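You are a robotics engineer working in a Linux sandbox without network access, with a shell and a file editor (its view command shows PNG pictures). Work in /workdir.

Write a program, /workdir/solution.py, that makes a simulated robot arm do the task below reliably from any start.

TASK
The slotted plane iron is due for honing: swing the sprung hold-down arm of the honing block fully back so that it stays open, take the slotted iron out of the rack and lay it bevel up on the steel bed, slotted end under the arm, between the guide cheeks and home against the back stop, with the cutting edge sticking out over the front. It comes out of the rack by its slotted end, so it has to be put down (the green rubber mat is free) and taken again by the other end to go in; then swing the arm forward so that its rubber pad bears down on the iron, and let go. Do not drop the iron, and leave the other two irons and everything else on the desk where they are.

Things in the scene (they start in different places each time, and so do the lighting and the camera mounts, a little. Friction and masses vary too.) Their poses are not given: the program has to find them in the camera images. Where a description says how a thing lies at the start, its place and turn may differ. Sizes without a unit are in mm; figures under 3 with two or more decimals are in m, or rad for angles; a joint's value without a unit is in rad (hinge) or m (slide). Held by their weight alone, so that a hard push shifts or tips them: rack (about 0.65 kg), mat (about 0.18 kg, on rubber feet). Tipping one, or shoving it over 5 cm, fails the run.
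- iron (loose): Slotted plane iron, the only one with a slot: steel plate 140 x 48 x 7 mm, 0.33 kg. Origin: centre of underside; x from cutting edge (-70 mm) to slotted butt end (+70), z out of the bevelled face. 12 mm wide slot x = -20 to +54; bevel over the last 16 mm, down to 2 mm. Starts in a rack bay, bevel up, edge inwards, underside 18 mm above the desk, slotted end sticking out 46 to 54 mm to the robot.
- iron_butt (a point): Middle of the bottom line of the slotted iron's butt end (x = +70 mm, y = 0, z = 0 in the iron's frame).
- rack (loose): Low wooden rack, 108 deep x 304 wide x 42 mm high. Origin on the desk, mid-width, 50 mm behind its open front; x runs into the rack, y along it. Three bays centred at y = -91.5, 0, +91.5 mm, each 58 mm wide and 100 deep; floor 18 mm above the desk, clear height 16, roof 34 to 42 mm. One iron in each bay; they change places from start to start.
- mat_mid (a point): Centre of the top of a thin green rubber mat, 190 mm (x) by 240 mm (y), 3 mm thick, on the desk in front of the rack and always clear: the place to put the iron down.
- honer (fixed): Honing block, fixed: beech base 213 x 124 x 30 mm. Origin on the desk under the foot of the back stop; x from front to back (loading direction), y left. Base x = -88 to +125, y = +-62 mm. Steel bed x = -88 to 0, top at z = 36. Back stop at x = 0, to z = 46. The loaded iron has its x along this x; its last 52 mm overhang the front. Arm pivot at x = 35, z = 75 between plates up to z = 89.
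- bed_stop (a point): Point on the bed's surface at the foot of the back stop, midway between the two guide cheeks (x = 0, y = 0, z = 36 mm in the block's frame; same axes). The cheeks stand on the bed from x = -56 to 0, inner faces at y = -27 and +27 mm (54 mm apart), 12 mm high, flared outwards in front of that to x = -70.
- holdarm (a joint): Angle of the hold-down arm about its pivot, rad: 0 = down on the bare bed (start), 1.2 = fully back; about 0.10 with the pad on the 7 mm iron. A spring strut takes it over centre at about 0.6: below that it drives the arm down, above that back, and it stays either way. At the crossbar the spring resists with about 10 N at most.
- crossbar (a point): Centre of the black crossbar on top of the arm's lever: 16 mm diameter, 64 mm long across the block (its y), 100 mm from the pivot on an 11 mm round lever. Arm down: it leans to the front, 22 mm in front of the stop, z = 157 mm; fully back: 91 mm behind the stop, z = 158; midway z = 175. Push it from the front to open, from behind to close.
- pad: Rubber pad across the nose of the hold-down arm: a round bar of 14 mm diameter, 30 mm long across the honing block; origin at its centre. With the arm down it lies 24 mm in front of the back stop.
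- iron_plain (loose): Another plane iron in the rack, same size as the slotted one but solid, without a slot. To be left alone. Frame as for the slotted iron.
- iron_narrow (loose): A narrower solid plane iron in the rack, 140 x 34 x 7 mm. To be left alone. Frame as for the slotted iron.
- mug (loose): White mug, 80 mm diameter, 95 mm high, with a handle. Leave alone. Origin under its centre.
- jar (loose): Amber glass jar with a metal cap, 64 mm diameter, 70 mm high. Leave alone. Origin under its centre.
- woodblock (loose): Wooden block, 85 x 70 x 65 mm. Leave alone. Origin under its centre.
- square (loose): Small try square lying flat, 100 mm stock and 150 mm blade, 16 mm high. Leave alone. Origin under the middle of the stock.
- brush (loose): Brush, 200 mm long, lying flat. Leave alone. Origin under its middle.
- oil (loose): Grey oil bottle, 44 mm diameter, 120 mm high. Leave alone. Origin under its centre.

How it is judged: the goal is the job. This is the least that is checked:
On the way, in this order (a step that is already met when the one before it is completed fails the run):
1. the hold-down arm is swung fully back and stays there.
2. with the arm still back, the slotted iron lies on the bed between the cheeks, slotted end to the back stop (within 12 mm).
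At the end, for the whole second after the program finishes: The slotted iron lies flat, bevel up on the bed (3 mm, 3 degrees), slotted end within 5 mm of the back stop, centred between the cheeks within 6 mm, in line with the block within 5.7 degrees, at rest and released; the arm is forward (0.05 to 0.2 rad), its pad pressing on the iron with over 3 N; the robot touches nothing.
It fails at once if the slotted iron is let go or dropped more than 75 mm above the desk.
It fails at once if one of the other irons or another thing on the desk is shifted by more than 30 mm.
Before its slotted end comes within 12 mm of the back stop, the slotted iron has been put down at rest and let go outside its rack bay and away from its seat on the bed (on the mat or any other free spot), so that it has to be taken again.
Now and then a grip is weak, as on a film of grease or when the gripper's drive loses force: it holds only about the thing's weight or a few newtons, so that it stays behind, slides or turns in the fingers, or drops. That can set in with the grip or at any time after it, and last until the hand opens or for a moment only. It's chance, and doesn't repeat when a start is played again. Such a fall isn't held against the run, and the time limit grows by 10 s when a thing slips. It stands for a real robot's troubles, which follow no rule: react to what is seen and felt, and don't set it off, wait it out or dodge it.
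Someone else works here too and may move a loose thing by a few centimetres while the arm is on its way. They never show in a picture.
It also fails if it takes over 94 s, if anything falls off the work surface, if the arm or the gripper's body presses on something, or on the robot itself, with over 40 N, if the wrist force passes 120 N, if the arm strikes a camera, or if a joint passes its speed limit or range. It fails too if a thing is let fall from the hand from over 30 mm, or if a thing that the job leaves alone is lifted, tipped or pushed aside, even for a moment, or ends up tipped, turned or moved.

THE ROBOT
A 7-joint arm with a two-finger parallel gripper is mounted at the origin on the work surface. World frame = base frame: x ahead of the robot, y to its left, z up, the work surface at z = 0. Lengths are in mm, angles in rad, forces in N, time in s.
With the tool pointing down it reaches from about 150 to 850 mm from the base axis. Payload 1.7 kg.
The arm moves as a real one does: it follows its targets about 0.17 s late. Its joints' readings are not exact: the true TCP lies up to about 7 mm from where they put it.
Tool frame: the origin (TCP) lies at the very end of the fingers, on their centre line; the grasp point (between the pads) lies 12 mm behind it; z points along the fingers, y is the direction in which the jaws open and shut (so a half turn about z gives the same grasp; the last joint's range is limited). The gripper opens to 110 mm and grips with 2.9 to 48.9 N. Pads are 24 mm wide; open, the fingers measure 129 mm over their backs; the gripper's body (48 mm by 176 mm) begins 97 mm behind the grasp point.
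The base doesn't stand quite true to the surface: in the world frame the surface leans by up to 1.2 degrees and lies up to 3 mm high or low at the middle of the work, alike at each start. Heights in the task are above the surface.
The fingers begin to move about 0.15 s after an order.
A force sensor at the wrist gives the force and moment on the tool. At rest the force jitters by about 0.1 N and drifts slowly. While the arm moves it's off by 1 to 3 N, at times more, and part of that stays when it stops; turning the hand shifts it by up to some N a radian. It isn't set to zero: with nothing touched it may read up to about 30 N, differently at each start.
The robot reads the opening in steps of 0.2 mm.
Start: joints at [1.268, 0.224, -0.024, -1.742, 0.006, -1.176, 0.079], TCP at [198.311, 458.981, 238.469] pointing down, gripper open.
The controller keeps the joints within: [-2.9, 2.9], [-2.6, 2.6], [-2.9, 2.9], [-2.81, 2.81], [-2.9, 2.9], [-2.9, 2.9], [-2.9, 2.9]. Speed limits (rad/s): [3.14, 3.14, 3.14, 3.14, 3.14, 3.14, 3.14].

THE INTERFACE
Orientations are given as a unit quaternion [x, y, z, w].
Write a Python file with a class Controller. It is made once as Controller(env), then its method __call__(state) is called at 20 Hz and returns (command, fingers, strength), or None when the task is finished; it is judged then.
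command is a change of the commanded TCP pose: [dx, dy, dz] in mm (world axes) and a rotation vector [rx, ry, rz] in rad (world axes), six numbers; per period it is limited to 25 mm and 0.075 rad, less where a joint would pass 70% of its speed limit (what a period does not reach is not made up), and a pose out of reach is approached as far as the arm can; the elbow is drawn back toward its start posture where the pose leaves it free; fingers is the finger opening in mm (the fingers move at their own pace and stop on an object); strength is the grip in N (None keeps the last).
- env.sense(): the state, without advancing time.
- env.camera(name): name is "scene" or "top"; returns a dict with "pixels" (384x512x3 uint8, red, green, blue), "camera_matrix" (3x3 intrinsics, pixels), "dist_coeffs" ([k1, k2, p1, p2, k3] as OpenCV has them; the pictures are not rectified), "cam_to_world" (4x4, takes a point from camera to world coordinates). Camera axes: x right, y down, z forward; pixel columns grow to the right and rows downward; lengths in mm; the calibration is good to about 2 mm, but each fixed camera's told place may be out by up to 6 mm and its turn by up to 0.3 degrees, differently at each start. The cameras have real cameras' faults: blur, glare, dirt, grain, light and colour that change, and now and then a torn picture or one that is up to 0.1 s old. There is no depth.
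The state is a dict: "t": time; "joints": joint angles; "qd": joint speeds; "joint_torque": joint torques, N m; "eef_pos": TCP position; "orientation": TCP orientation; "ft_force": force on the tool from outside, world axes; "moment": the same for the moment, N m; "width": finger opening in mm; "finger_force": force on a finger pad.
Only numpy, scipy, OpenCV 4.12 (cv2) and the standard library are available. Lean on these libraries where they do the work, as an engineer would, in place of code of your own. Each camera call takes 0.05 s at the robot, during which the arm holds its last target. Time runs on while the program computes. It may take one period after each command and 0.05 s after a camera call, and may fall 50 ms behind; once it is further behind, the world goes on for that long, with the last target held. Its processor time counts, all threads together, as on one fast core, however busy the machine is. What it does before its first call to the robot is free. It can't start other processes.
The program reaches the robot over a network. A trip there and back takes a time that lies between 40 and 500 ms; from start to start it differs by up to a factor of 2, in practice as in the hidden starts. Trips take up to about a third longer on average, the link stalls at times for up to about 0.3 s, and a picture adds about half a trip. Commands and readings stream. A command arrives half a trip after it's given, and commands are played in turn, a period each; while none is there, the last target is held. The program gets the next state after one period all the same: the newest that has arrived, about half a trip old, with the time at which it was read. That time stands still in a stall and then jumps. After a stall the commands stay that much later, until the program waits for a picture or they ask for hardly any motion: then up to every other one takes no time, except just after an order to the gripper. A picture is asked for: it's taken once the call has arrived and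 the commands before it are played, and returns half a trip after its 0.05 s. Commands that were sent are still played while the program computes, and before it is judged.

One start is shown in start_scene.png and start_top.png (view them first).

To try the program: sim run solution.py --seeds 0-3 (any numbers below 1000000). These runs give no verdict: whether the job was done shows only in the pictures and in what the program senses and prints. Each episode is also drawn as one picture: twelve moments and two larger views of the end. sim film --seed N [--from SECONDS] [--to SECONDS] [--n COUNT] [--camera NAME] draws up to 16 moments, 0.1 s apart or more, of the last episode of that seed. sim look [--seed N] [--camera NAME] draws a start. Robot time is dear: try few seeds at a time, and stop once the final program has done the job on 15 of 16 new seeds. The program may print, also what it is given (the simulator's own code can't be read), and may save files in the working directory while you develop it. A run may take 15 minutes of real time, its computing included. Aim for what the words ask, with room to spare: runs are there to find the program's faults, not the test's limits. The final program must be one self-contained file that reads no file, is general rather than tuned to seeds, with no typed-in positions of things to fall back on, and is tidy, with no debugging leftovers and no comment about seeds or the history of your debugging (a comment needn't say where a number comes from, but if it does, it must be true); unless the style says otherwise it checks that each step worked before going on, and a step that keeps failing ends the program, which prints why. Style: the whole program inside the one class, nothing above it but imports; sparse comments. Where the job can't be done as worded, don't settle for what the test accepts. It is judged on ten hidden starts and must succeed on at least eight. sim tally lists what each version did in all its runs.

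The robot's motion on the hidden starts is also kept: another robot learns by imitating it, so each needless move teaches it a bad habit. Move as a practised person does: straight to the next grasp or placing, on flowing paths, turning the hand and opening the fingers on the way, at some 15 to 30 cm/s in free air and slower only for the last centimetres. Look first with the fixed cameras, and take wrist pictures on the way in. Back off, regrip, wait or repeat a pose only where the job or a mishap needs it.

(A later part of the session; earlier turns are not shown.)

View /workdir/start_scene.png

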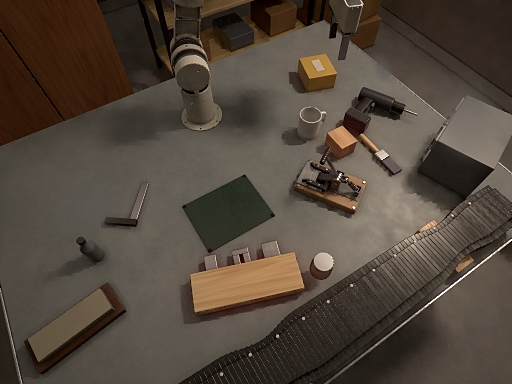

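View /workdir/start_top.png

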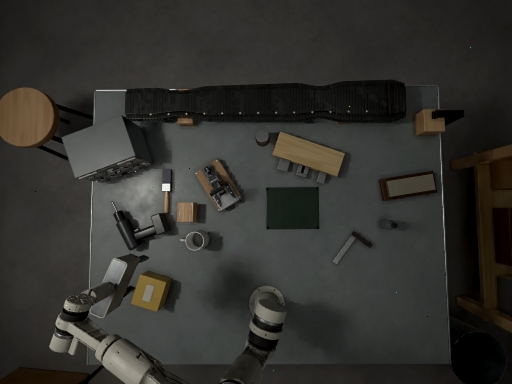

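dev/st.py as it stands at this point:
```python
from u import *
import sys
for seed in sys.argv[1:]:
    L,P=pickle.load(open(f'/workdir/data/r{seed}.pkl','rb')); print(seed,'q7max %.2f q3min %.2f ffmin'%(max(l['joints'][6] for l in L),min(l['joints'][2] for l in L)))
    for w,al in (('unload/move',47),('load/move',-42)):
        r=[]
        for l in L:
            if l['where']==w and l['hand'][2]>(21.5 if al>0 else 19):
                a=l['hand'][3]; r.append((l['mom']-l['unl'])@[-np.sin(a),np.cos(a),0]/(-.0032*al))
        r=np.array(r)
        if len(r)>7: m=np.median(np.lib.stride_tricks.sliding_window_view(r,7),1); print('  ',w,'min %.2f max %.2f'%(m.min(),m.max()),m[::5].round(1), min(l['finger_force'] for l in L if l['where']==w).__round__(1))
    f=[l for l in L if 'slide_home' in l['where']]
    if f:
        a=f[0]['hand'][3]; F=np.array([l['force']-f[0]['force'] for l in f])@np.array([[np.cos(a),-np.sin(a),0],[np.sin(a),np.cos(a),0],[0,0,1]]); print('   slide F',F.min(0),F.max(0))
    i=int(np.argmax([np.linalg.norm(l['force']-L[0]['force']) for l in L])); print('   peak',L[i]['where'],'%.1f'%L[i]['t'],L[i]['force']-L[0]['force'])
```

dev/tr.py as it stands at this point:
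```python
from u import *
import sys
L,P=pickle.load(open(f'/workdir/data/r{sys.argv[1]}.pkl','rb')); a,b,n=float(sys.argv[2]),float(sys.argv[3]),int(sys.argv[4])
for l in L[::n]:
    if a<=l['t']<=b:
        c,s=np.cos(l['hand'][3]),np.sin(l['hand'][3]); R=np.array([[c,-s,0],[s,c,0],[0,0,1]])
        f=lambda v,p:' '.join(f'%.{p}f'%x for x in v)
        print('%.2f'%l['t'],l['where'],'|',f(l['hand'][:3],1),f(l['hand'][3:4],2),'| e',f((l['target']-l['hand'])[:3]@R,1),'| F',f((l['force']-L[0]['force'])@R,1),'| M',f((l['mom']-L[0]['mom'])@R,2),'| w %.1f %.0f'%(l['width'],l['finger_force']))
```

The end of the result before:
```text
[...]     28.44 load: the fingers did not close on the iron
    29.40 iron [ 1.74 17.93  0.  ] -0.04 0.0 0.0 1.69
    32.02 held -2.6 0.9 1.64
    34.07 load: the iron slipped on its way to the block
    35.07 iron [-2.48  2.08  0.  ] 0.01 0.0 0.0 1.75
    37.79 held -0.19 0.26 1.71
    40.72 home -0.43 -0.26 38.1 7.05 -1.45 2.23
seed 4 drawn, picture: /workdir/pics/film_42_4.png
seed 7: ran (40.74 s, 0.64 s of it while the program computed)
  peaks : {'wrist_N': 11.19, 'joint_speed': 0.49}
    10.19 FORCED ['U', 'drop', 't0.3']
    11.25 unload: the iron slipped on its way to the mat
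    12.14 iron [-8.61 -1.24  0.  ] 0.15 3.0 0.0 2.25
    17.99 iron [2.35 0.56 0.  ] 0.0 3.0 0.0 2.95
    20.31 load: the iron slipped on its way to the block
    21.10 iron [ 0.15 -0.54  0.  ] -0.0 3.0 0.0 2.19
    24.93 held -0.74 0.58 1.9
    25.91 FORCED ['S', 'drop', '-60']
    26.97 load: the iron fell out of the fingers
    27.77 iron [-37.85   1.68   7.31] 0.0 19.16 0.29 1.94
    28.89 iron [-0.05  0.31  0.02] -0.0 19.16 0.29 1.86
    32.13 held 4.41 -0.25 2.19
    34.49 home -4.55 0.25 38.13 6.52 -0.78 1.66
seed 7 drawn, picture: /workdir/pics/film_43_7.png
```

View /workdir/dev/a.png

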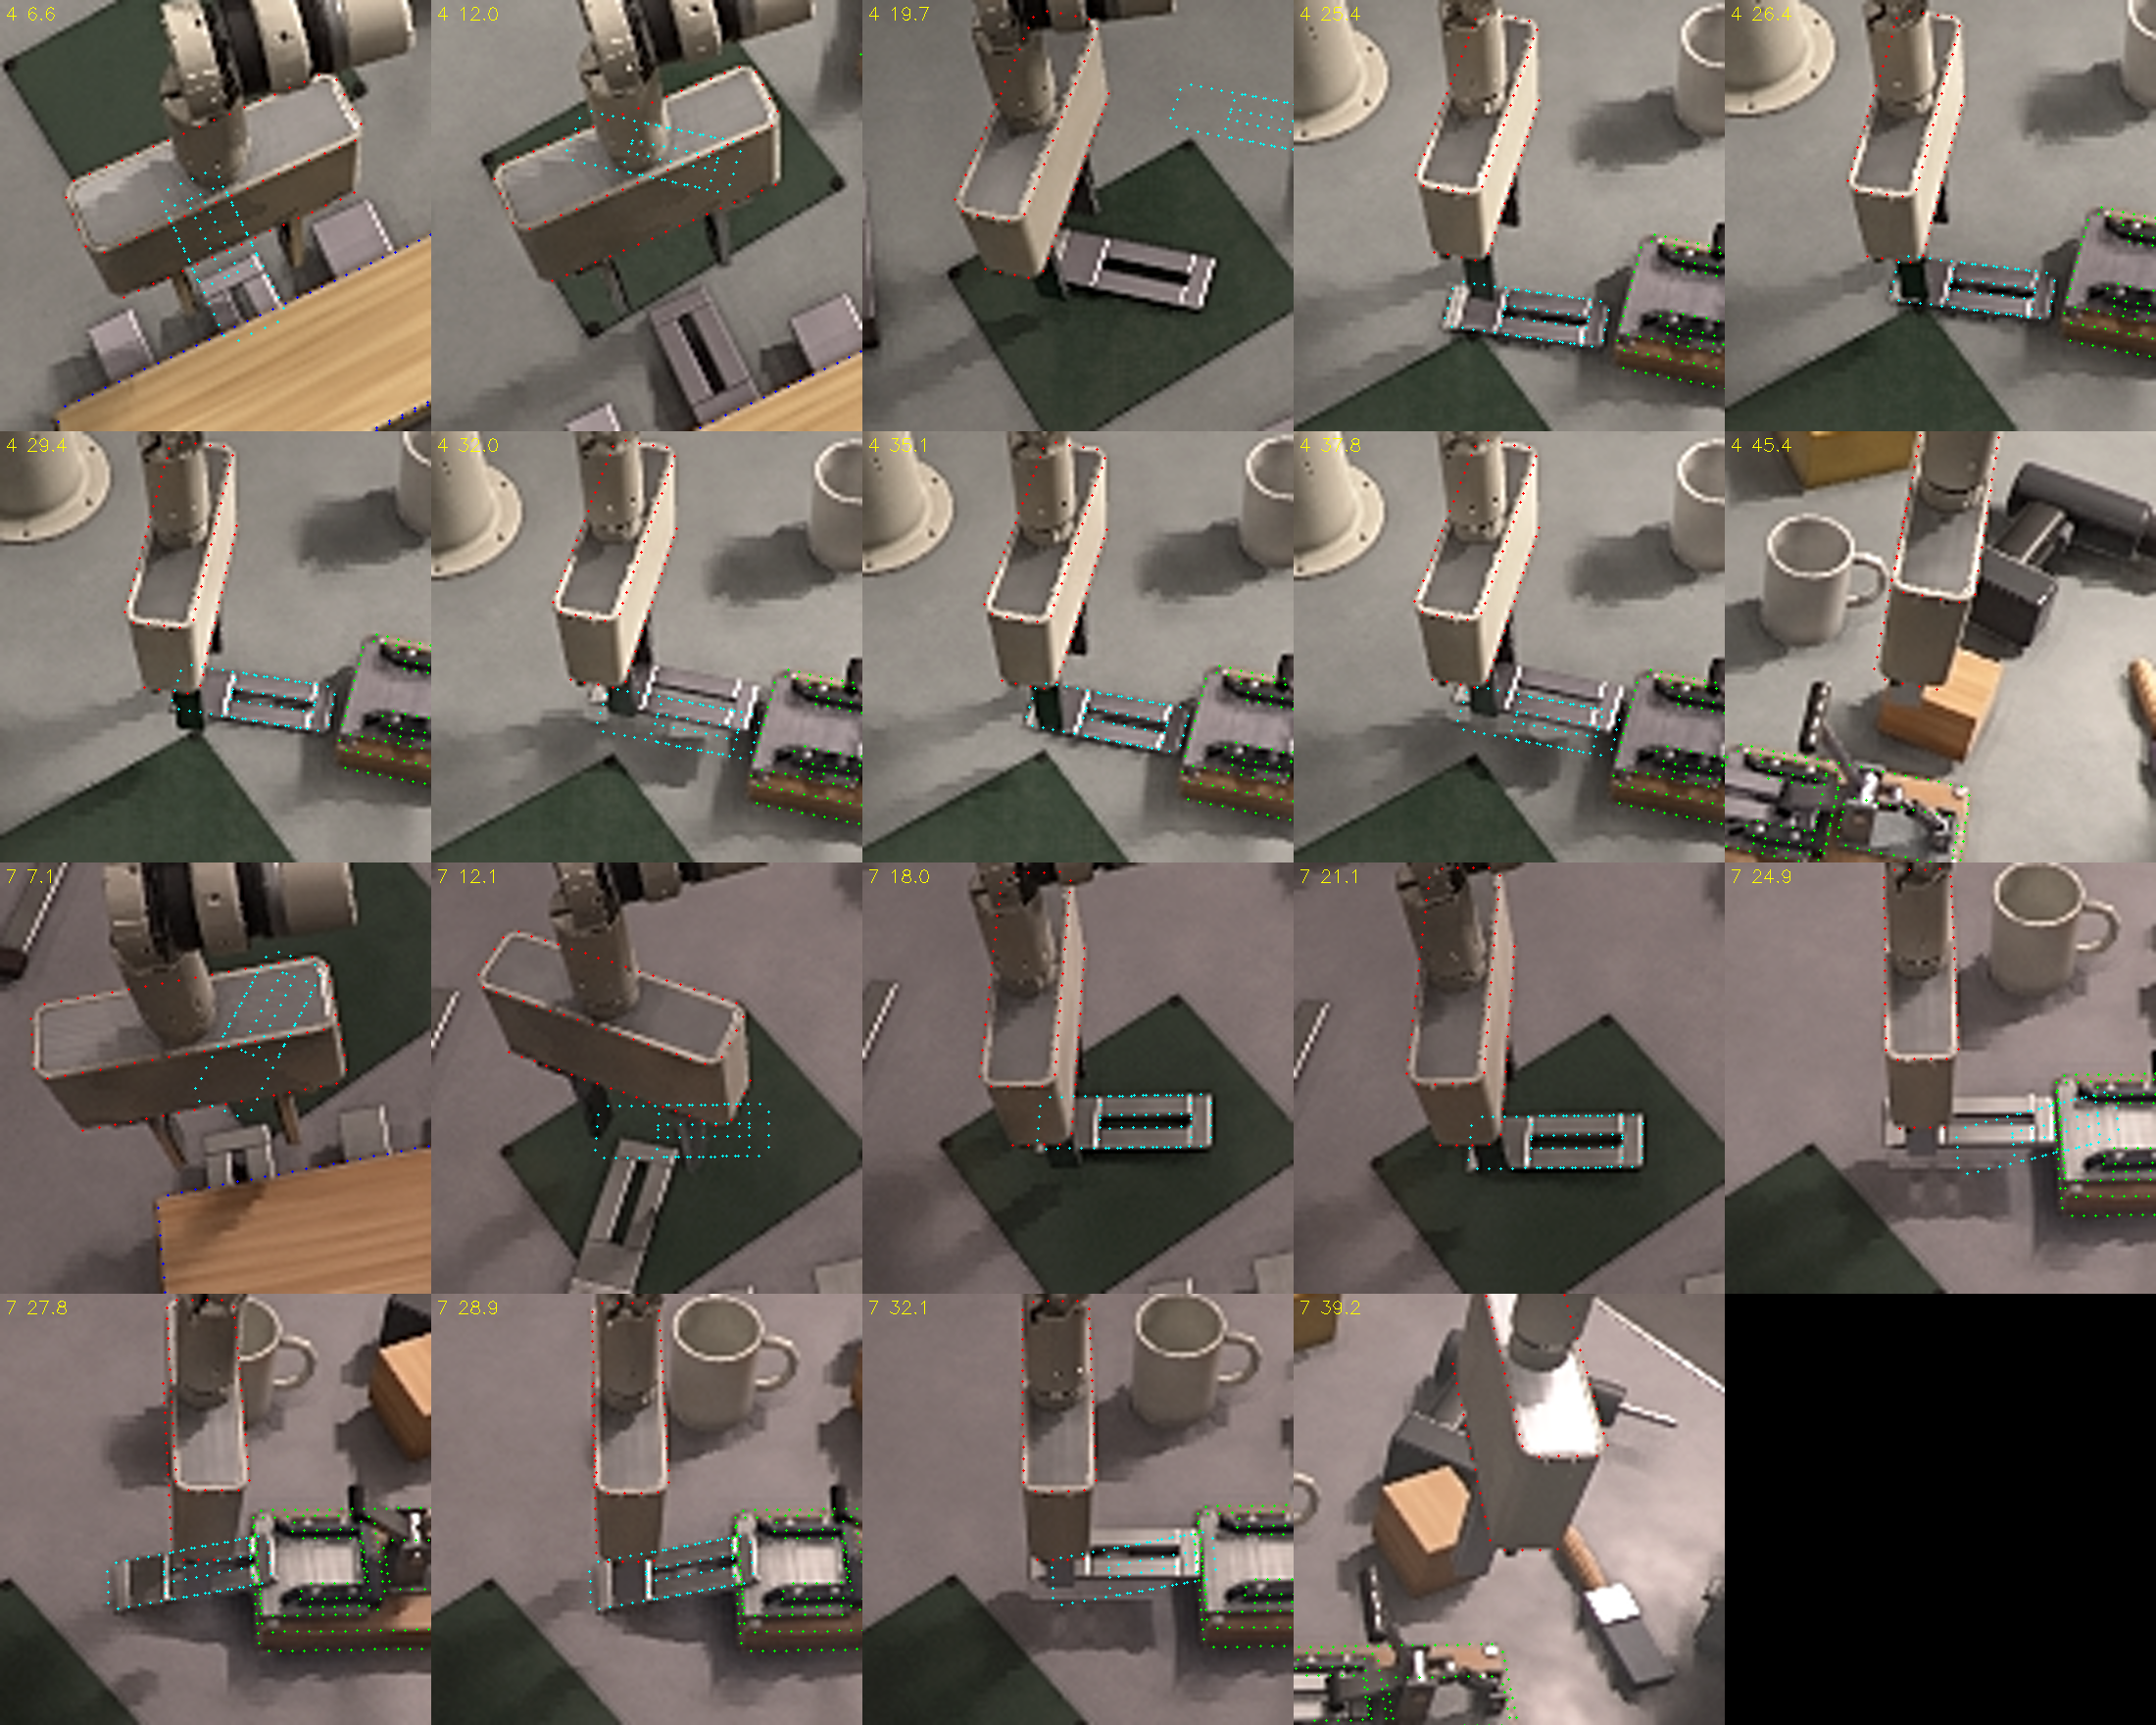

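```bash
cd /workdir/dev; python3 st.py 4 7 | grep -v move\ min; python3 tr.py 4 22.3 24.5 2| cut -d' ' -f1,3-; echo; python3 tr.py 4 26.9 28.5 2| cut -d' ' -f1,3-; echo; python3 tr.py 4 30.2 32.4 2| cut -d' ' -f1,3-; echo;  python3 tr.py 7 18.9 20.0 1| cut -d' ' -f1,3-
```

```text
4 q7max 2.87 q3min -0.46 ffmin
   slide F [-7.05 -0.91 -1.29] [1.08 1.36 2.23]
   peak load/take/release/wait 28.0 [ 0.4  -4.62 63.77]
7 q7max 2.81 q3min -0.34 ffmin
   slide F [-6.76 -1.04 -1.06] [0.53 1.56 4.82]
   peak load/recover/wait 19.8 [-11.42   4.79  19.8 ]
22.32 | 342.0 -53.6 44.5 0.75 | e 18.1 48.9 0.8 | F 2.3 -2.1 -3.9 | M -0.06 0.17 0.18 | w 47.3 48
22.43 | 334.2 -35.1 45.2 0.75 | e 17.6 47.3 0.4 | F 2.7 -0.5 -4.1 | M -0.07 0.15 0.18 | w 47.3 48
22.52 | 327.0 -17.9 45.6 0.75 | e 15.9 42.6 0.3 | F 2.5 -0.5 -4.4 | M -0.06 0.16 0.18 | w 47.3 48
22.62 | 320.1 -0.9 46.0 0.75 | e 10.6 28.7 -0.1 | F 1.8 -0.1 1.3 | M -0.05 -0.02 0.18 | w 49.9 0
22.73 | 314.4 14.0 46.6 0.75 | e 4.6 13.9 -0.7 | F 1.2 0.3 1.1 | M -0.03 -0.02 0.18 | w 52.6 0
22.82 | 310.5 23.1 46.9 0.75 | e 1.3 4.6 -0.9 | F 0.8 0.7 0.2 | M -0.02 -0.03 0.18 | w 50.4 0
22.93 | 309.3 26.0 46.7 0.75 | e 0.1 1.6 -1.2 | F 1.3 -0.9 -0.1 | M -0.06 -0.02 0.18 | w 36.8 0
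23.02 | 308.9 26.7 46.5 0.75 | e -0.1 0.7 -3.5 | F 1.8 -0.6 0.0 | M -0.06 -0.01 0.18 | w 30.9 0
23.12 | 308.9 27.0 46.3 0.75 | e -0.3 0.0 -7.8 | F 1.6 -0.5 0.0 | M -0.07 -0.01 0.18 | w 30.2 0
23.23 | 309.1 27.3 44.9 0.75 | e -0.7 -0.4 -11.4 | F 1.8 -0.3 0.6 | M -0.05 -0.01 0.18 | w 30.0 0
23.32 | 309.1 27.1 41.6 0.75 | e -0.7 -0.6 -13.1 | F 1.7 -0.3 -0.2 | M -0.05 -0.01 0.18 | w 30.0 0
23.43 | 308.9 26.8 37.0 0.75 | e -0.5 -0.9 -13.4 | F 1.9 -0.7 0.1 | M -0.06 -0.01 0.18 | w 30.0 0
23.52 | 308.9 26.4 32.0 0.75 | e -0.3 -1.0 -13.4 | F 1.1 -0.2 -0.1 | M -0.06 -0.01 0.17 | w 30.0 0
23.62 | 309.1 26.1 27.4 0.75 | e -0.2 -1.0 -13.5 | F 1.4 -0.5 -0.5 | M -0.07 -0.01 0.18 | w 30.0 0
23.73 | 309.3 25.7 22.0 0.75 | e -0.2 -0.7 -11.6 | F 1.7 -1.2 0.5 | M -0.07 -0.01 0.18 | w 30.0 0
23.82 | 309.5 25.5 17.6 0.75 | e -0.1 -0.5 -9.5 | F 1.8 -1.1 0.4 | M -0.06 -0.01 0.18 | w 30.0 0
23.93 | 309.5 25.2 13.1 0.75 | e 0.0 -0.2 -7.0 | F 1.1 -1.2 -0.6 | M -0.06 0.00 0.18 | w 30.0 0
24.02 | 309.6 25.1 10.0 0.75 | e 0.0 -0.1 -5.7 | F 2.3 -0.4 0.2 | M -0.07 -0.01 0.18 | w 30.0 0
24.12 | 309.9 24.9 8.5 0.75 | e -0.0 0.2 0.5 | F -2.2 5.9 41.2 | M 0.40 0.79 0.11 | w 30.0 21
24.22 | 310.0 24.9 8.2 0.75 | e -0.1 0.4 0.8 | F -4.8 8.4 53.5 | M 0.67 1.22 0.07 | w 30.0 27
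24.32 | 310.0 24.9 8.7 0.75 | e -0.1 0.3 0.3 | F -2.8 4.3 25.7 | M 0.44 0.92 0.10 | w 30.0 13
24.43 | 309.8 25.6 8.9 0.75 | e -0.4 -0.3 0.1 | F 1.8 7.0 19.0 | M 1.04 -0.06 0.19 | w 38.6 10

26.95 | 326.0 -1.1 39.7 0.82 | e 0.1 -1.2 -13.0 | F 1.2 -0.1 0.3 | M -0.04 0.01 0.18 | w 71.9 0
27.05 | 327.7 -1.3 37.6 0.82 | e -0.8 -0.4 -18.8 | F 1.5 -0.2 0.8 | M -0.08 -0.02 0.19 | w 71.9 0
27.15 | 328.0 -1.5 31.9 0.82 | e -0.9 -0.2 -18.8 | F 1.8 1.0 0.2 | M -0.07 -0.01 0.19 | w 71.9 0
27.25 | 327.6 -1.9 24.2 0.83 | e -0.3 -0.3 -15.5 | F 1.8 -0.3 0.8 | M -0.07 -0.00 0.19 | w 71.9 0
27.35 | 327.4 -2.3 17.3 0.83 | e 0.1 -0.2 -11.6 | F 2.3 -1.0 0.2 | M -0.06 -0.02 0.19 | w 71.9 0
27.44 | 327.4 -2.4 12.4 0.83 | e 0.2 -0.1 -7.7 | F 1.3 -0.4 -0.9 | M -0.07 -0.00 0.18 | w 71.9 0
27.54 | 327.5 -2.4 8.4 0.84 | e 0.1 -0.0 -3.8 | F 1.7 -0.4 0.2 | M -0.07 -0.01 0.19 | w 71.9 0
27.65 | 327.5 -2.4 5.9 0.84 | e 0.1 -0.0 -1.3 | F 0.8 -0.2 -0.1 | M -0.05 -0.01 0.18 | w 71.9 0
27.75 | 327.6 -2.3 5.1 0.84 | e -0.0 0.0 -0.5 | F 1.3 -0.6 0.3 | M -0.07 -0.01 0.18 | w 71.9 0
27.85 | 327.8 -2.3 4.9 0.84 | e -0.2 0.1 -0.3 | F 1.3 -0.9 0.1 | M -0.06 -0.00 0.18 | w 63.3 0
27.95 | 327.9 -2.3 4.9 0.84 | e -0.2 0.2 -0.3 | F 0.9 -2.5 0.9 | M 0.07 -0.02 0.15 | w 48.0 2
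28.05 | 330.6 -2.8 6.7 0.84 | e -1.7 2.6 -2.1 | F -2.4 -3.6 41.1 | M 0.32 0.83 0.15 | w 39.0 49
28.15 | 331.0 -2.8 6.9 0.84 | e -2.0 2.8 -2.3 | F -2.1 -2.8 39.7 | M 0.46 0.73 0.16 | w 38.1 48
28.25 | 331.6 -2.7 6.8 0.84 | e -2.4 3.2 -2.2 | F -1.4 -5.1 31.5 | M -0.42 0.67 0.21 | w 40.7 16
28.32 | 332.5 -2.6 6.8 0.84 | e -3.1 3.8 -2.2 | F 1.9 -4.8 27.1 | M -0.21 -0.16 0.09 | w 49.3 14
28.44 | 332.5 -2.6 6.9 0.84 | e -3.1 3.8 -2.1 | F 1.5 -4.2 30.8 | M 0.25 -0.02 0.10 | w 67.7 15

30.23 | 322.3 3.8 29.5 0.82 | e 0.5 12.7 -21.0 | F 1.9 -1.1 0.0 | M -0.07 -0.01 0.18 | w 71.9 0
30.32 | 317.7 8.2 21.4 0.81 | e 0.4 6.5 -17.3 | F 2.1 0.6 -0.6 | M -0.05 -0.01 0.17 | w 71.9 0
30.43 | 314.7 11.2 13.9 0.80 | e 0.3 2.3 -11.9 | F 1.7 -0.5 -1.3 | M -0.05 -0.01 0.18 | w 71.9 0
30.52 | 313.6 12.4 8.0 0.80 | e 0.1 0.6 -6.4 | F 1.3 -1.0 0.2 | M -0.06 -0.00 0.18 | w 71.9 0
30.62 | 313.3 13.1 4.2 0.80 | e -0.1 -0.1 -2.6 | F 1.5 -0.7 -0.0 | M -0.06 -0.01 0.18 | w 71.9 0
30.73 | 313.5 13.2 2.8 0.80 | e -0.3 -0.0 -1.2 | F 0.1 2.6 15.6 | M -0.08 0.36 0.11 | w 71.9 8
30.82 | 314.2 13.0 2.7 0.80 | e -0.7 0.6 -1.1 | F -2.7 -5.2 14.5 | M -1.63 0.78 0.03 | w 70.1 7
30.93 | 316.1 13.1 2.7 0.80 | e -2.1 1.8 -1.1 | F 1.1 -5.0 11.8 | M -1.48 0.08 0.16 | w 57.2 6
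31.02 | 316.2 13.2 2.7 0.80 | e -2.2 1.9 -0.5 | F 0.9 -4.3 12.7 | M -1.31 0.11 0.17 | w 47.1 52
31.12 | 316.2 13.2 2.7 0.80 | e -2.2 1.9 2.6 | F 0.8 -4.3 13.0 | M -1.28 0.09 0.16 | w 47.1 52
31.23 | 316.2 13.2 2.7 0.80 | e -2.2 1.9 8.1 | F 0.7 -4.1 12.4 | M -1.27 0.12 0.15 | w 47.1 52
31.32 | 315.3 13.3 3.2 0.80 | e -1.4 1.5 14.8 | F 2.0 -2.8 0.3 | M -0.57 -0.15 0.18 | w 46.9 49
31.43 | 311.4 13.4 5.9 0.80 | e 2.4 0.8 22.8 | F 1.5 -0.2 -4.7 | M -0.02 0.17 0.18 | w 46.9 48
31.52 | 311.1 13.2 11.7 0.80 | e 5.6 5.3 28.2 | F 1.1 -1.1 -3.7 | M -0.08 0.16 0.18 | w 46.9 48
31.62 | 311.9 14.3 20.5 0.79 | e 7.2 10.2 24.7 | F 0.5 -0.6 -3.2 | M -0.11 0.14 0.18 | w 46.9 48
31.73 | 311.7 17.6 31.1 0.78 | e 6.2 10.1 14.9 | F 1.1 0.3 -3.2 | M -0.10 0.15 0.18 | w 46.9 48
31.82 | 311.0 22.2 39.2 0.77 | e 3.5 6.6 6.8 | F 1.2 -0.0 -3.1 | M -0.06 0.13 0.19 | w 46.9 48
31.93 | 309.9 26.9 44.1 0.76 | e 0.9 2.4 1.9 | F 1.3 -0.4 -3.9 | M -0.04 0.11 0.18 | w 46.9 48
32.02 | 309.1 28.7 45.4 0.75 | e 0.3 0.5 0.5 | F 1.9 -0.4 -3.2 | M -0.05 0.12 0.18 | w 46.9 48
32.27 | 308.7 29.0 45.7 0.75 | e 0.3 0.1 -1.1 | F 1.3 -0.5 -3.8 | M -0.06 0.16 0.18 | w 47.7 14
32.37 | 308.8 29.1 45.8 0.75 | e 0.2 0.0 -4.8 | F 1.3 -0.6 -3.8 | M -0.07 0.13 0.18 | w 47.7 14

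18.90 | 382.6 -143.6 8.8 0.93 | e -0.1 0.1 -4.2 | F -1.2 1.0 0.3 | M 0.00 0.02 0.00 | w 71.9 0
18.96 | 382.4 -143.6 7.1 0.93 | e -0.0 -0.1 -2.5 | F -1.0 0.5 -0.0 | M 0.00 0.02 0.00 | w 71.9 0
19.00 | 382.3 -143.6 6.1 0.93 | e 0.0 -0.1 -1.5 | F -1.0 0.3 -0.4 | M 0.01 0.02 0.00 | w 71.9 0
19.05 | 382.3 -143.6 5.4 0.93 | e 0.1 -0.1 -0.8 | F -1.0 0.5 -0.6 | M 0.01 0.01 -0.00 | w 71.9 0
19.11 | 382.4 -143.6 5.0 0.93 | e 0.1 -0.1 -0.4 | F -0.9 0.2 -0.1 | M -0.01 0.02 -0.00 | w 71.9 0
19.15 | 382.4 -143.6 4.9 0.93 | e 0.0 -0.0 -0.3 | F -0.9 0.1 -0.1 | M 0.00 0.02 0.00 | w 70.8 0
19.20 | 382.4 -143.6 4.7 0.93 | e 0.0 0.0 -0.1 | F -0.8 0.3 -0.2 | M -0.00 0.01 0.01 | w 65.5 0
19.26 | 382.4 -143.6 4.5 0.93 | e 0.0 -0.0 0.1 | F -1.1 0.4 0.1 | M -0.00 0.02 0.00 | w 57.0 0
19.30 | 382.3 -143.6 4.4 0.93 | e 0.1 -0.1 0.2 | F -1.0 0.3 -0.1 | M 0.01 0.01 0.01 | w 50.6 0
19.36 | 382.3 -143.6 4.3 0.93 | e 0.1 -0.1 0.4 | F -0.8 1.5 4.2 | M 0.19 0.01 -0.02 | w 47.3 48
19.39 | 382.3 -143.6 4.3 0.93 | e 0.1 -0.1 0.9 | F -0.8 1.1 2.8 | M 0.12 0.01 -0.02 | w 47.3 48
19.45 | 382.3 -143.6 4.3 0.93 | e 0.1 -0.1 2.1 | F -1.1 0.7 1.2 | M 0.02 0.03 -0.03 | w 47.3 48
19.50 | 382.3 -143.6 4.3 0.93 | e 0.1 -0.1 4.0 | F -1.2 0.5 0.3 | M -0.03 0.03 -0.03 | w 47.3 48
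19.55 | 382.4 -143.6 4.3 0.93 | e 0.1 -0.1 6.5 | F -1.0 -0.2 -1.7 | M -0.12 0.05 -0.05 | w 47.7 19
19.61 | 382.4 -143.6 4.5 0.93 | e 0.3 0.1 9.3 | F -0.9 0.7 -1.6 | M 0.04 0.04 -0.03 | w 47.8 15
19.66 | 382.4 -143.6 5.0 0.93 | e 1.3 0.9 11.8 | F -1.2 0.3 -1.8 | M -0.05 0.01 -0.02 | w 47.8 15
19.69 | 382.4 -143.6 5.6 0.93 | e 3.9 2.6 14.0 | F -0.8 -0.5 -1.7 | M -0.21 0.00 -0.02 | w 47.7 15
19.76 | 381.9 -143.5 7.5 0.93 | e 4.2 2.2 12.1 | F -1.2 -0.9 -1.5 | M -0.20 0.00 -0.03 | w 47.5 15
19.80 | 381.3 -143.3 9.3 0.93 | e 4.4 1.6 10.3 | F -3.0 12.0 19.8 | M 0.09 0.14 -0.03 | w 43.6 11
19.86 | 381.6 -143.1 12.5 0.93 | e 4.0 1.7 7.1 | F -0.7 0.9 -0.1 | M 0.01 0.07 0.00 | w 34.0 0
19.90 | 381.7 -142.2 14.6 0.93 | e 3.2 1.3 5.0 | F -0.6 0.6 0.6 | M -0.00 0.03 0.00 | w 31.6 0
19.96 | 382.0 -140.9 17.1 0.93 | e 2.1 0.7 2.6 | F -1.2 1.2 0.1 | M 0.02 0.01 -0.00 | w 30.5 0
20.00 | 382.2 -140.3 18.2 0.93 | e 1.4 0.5 1.4 | F -0.9 0.7 0.2 | M 0.00 0.01 0.01 | w 30.2 0
```

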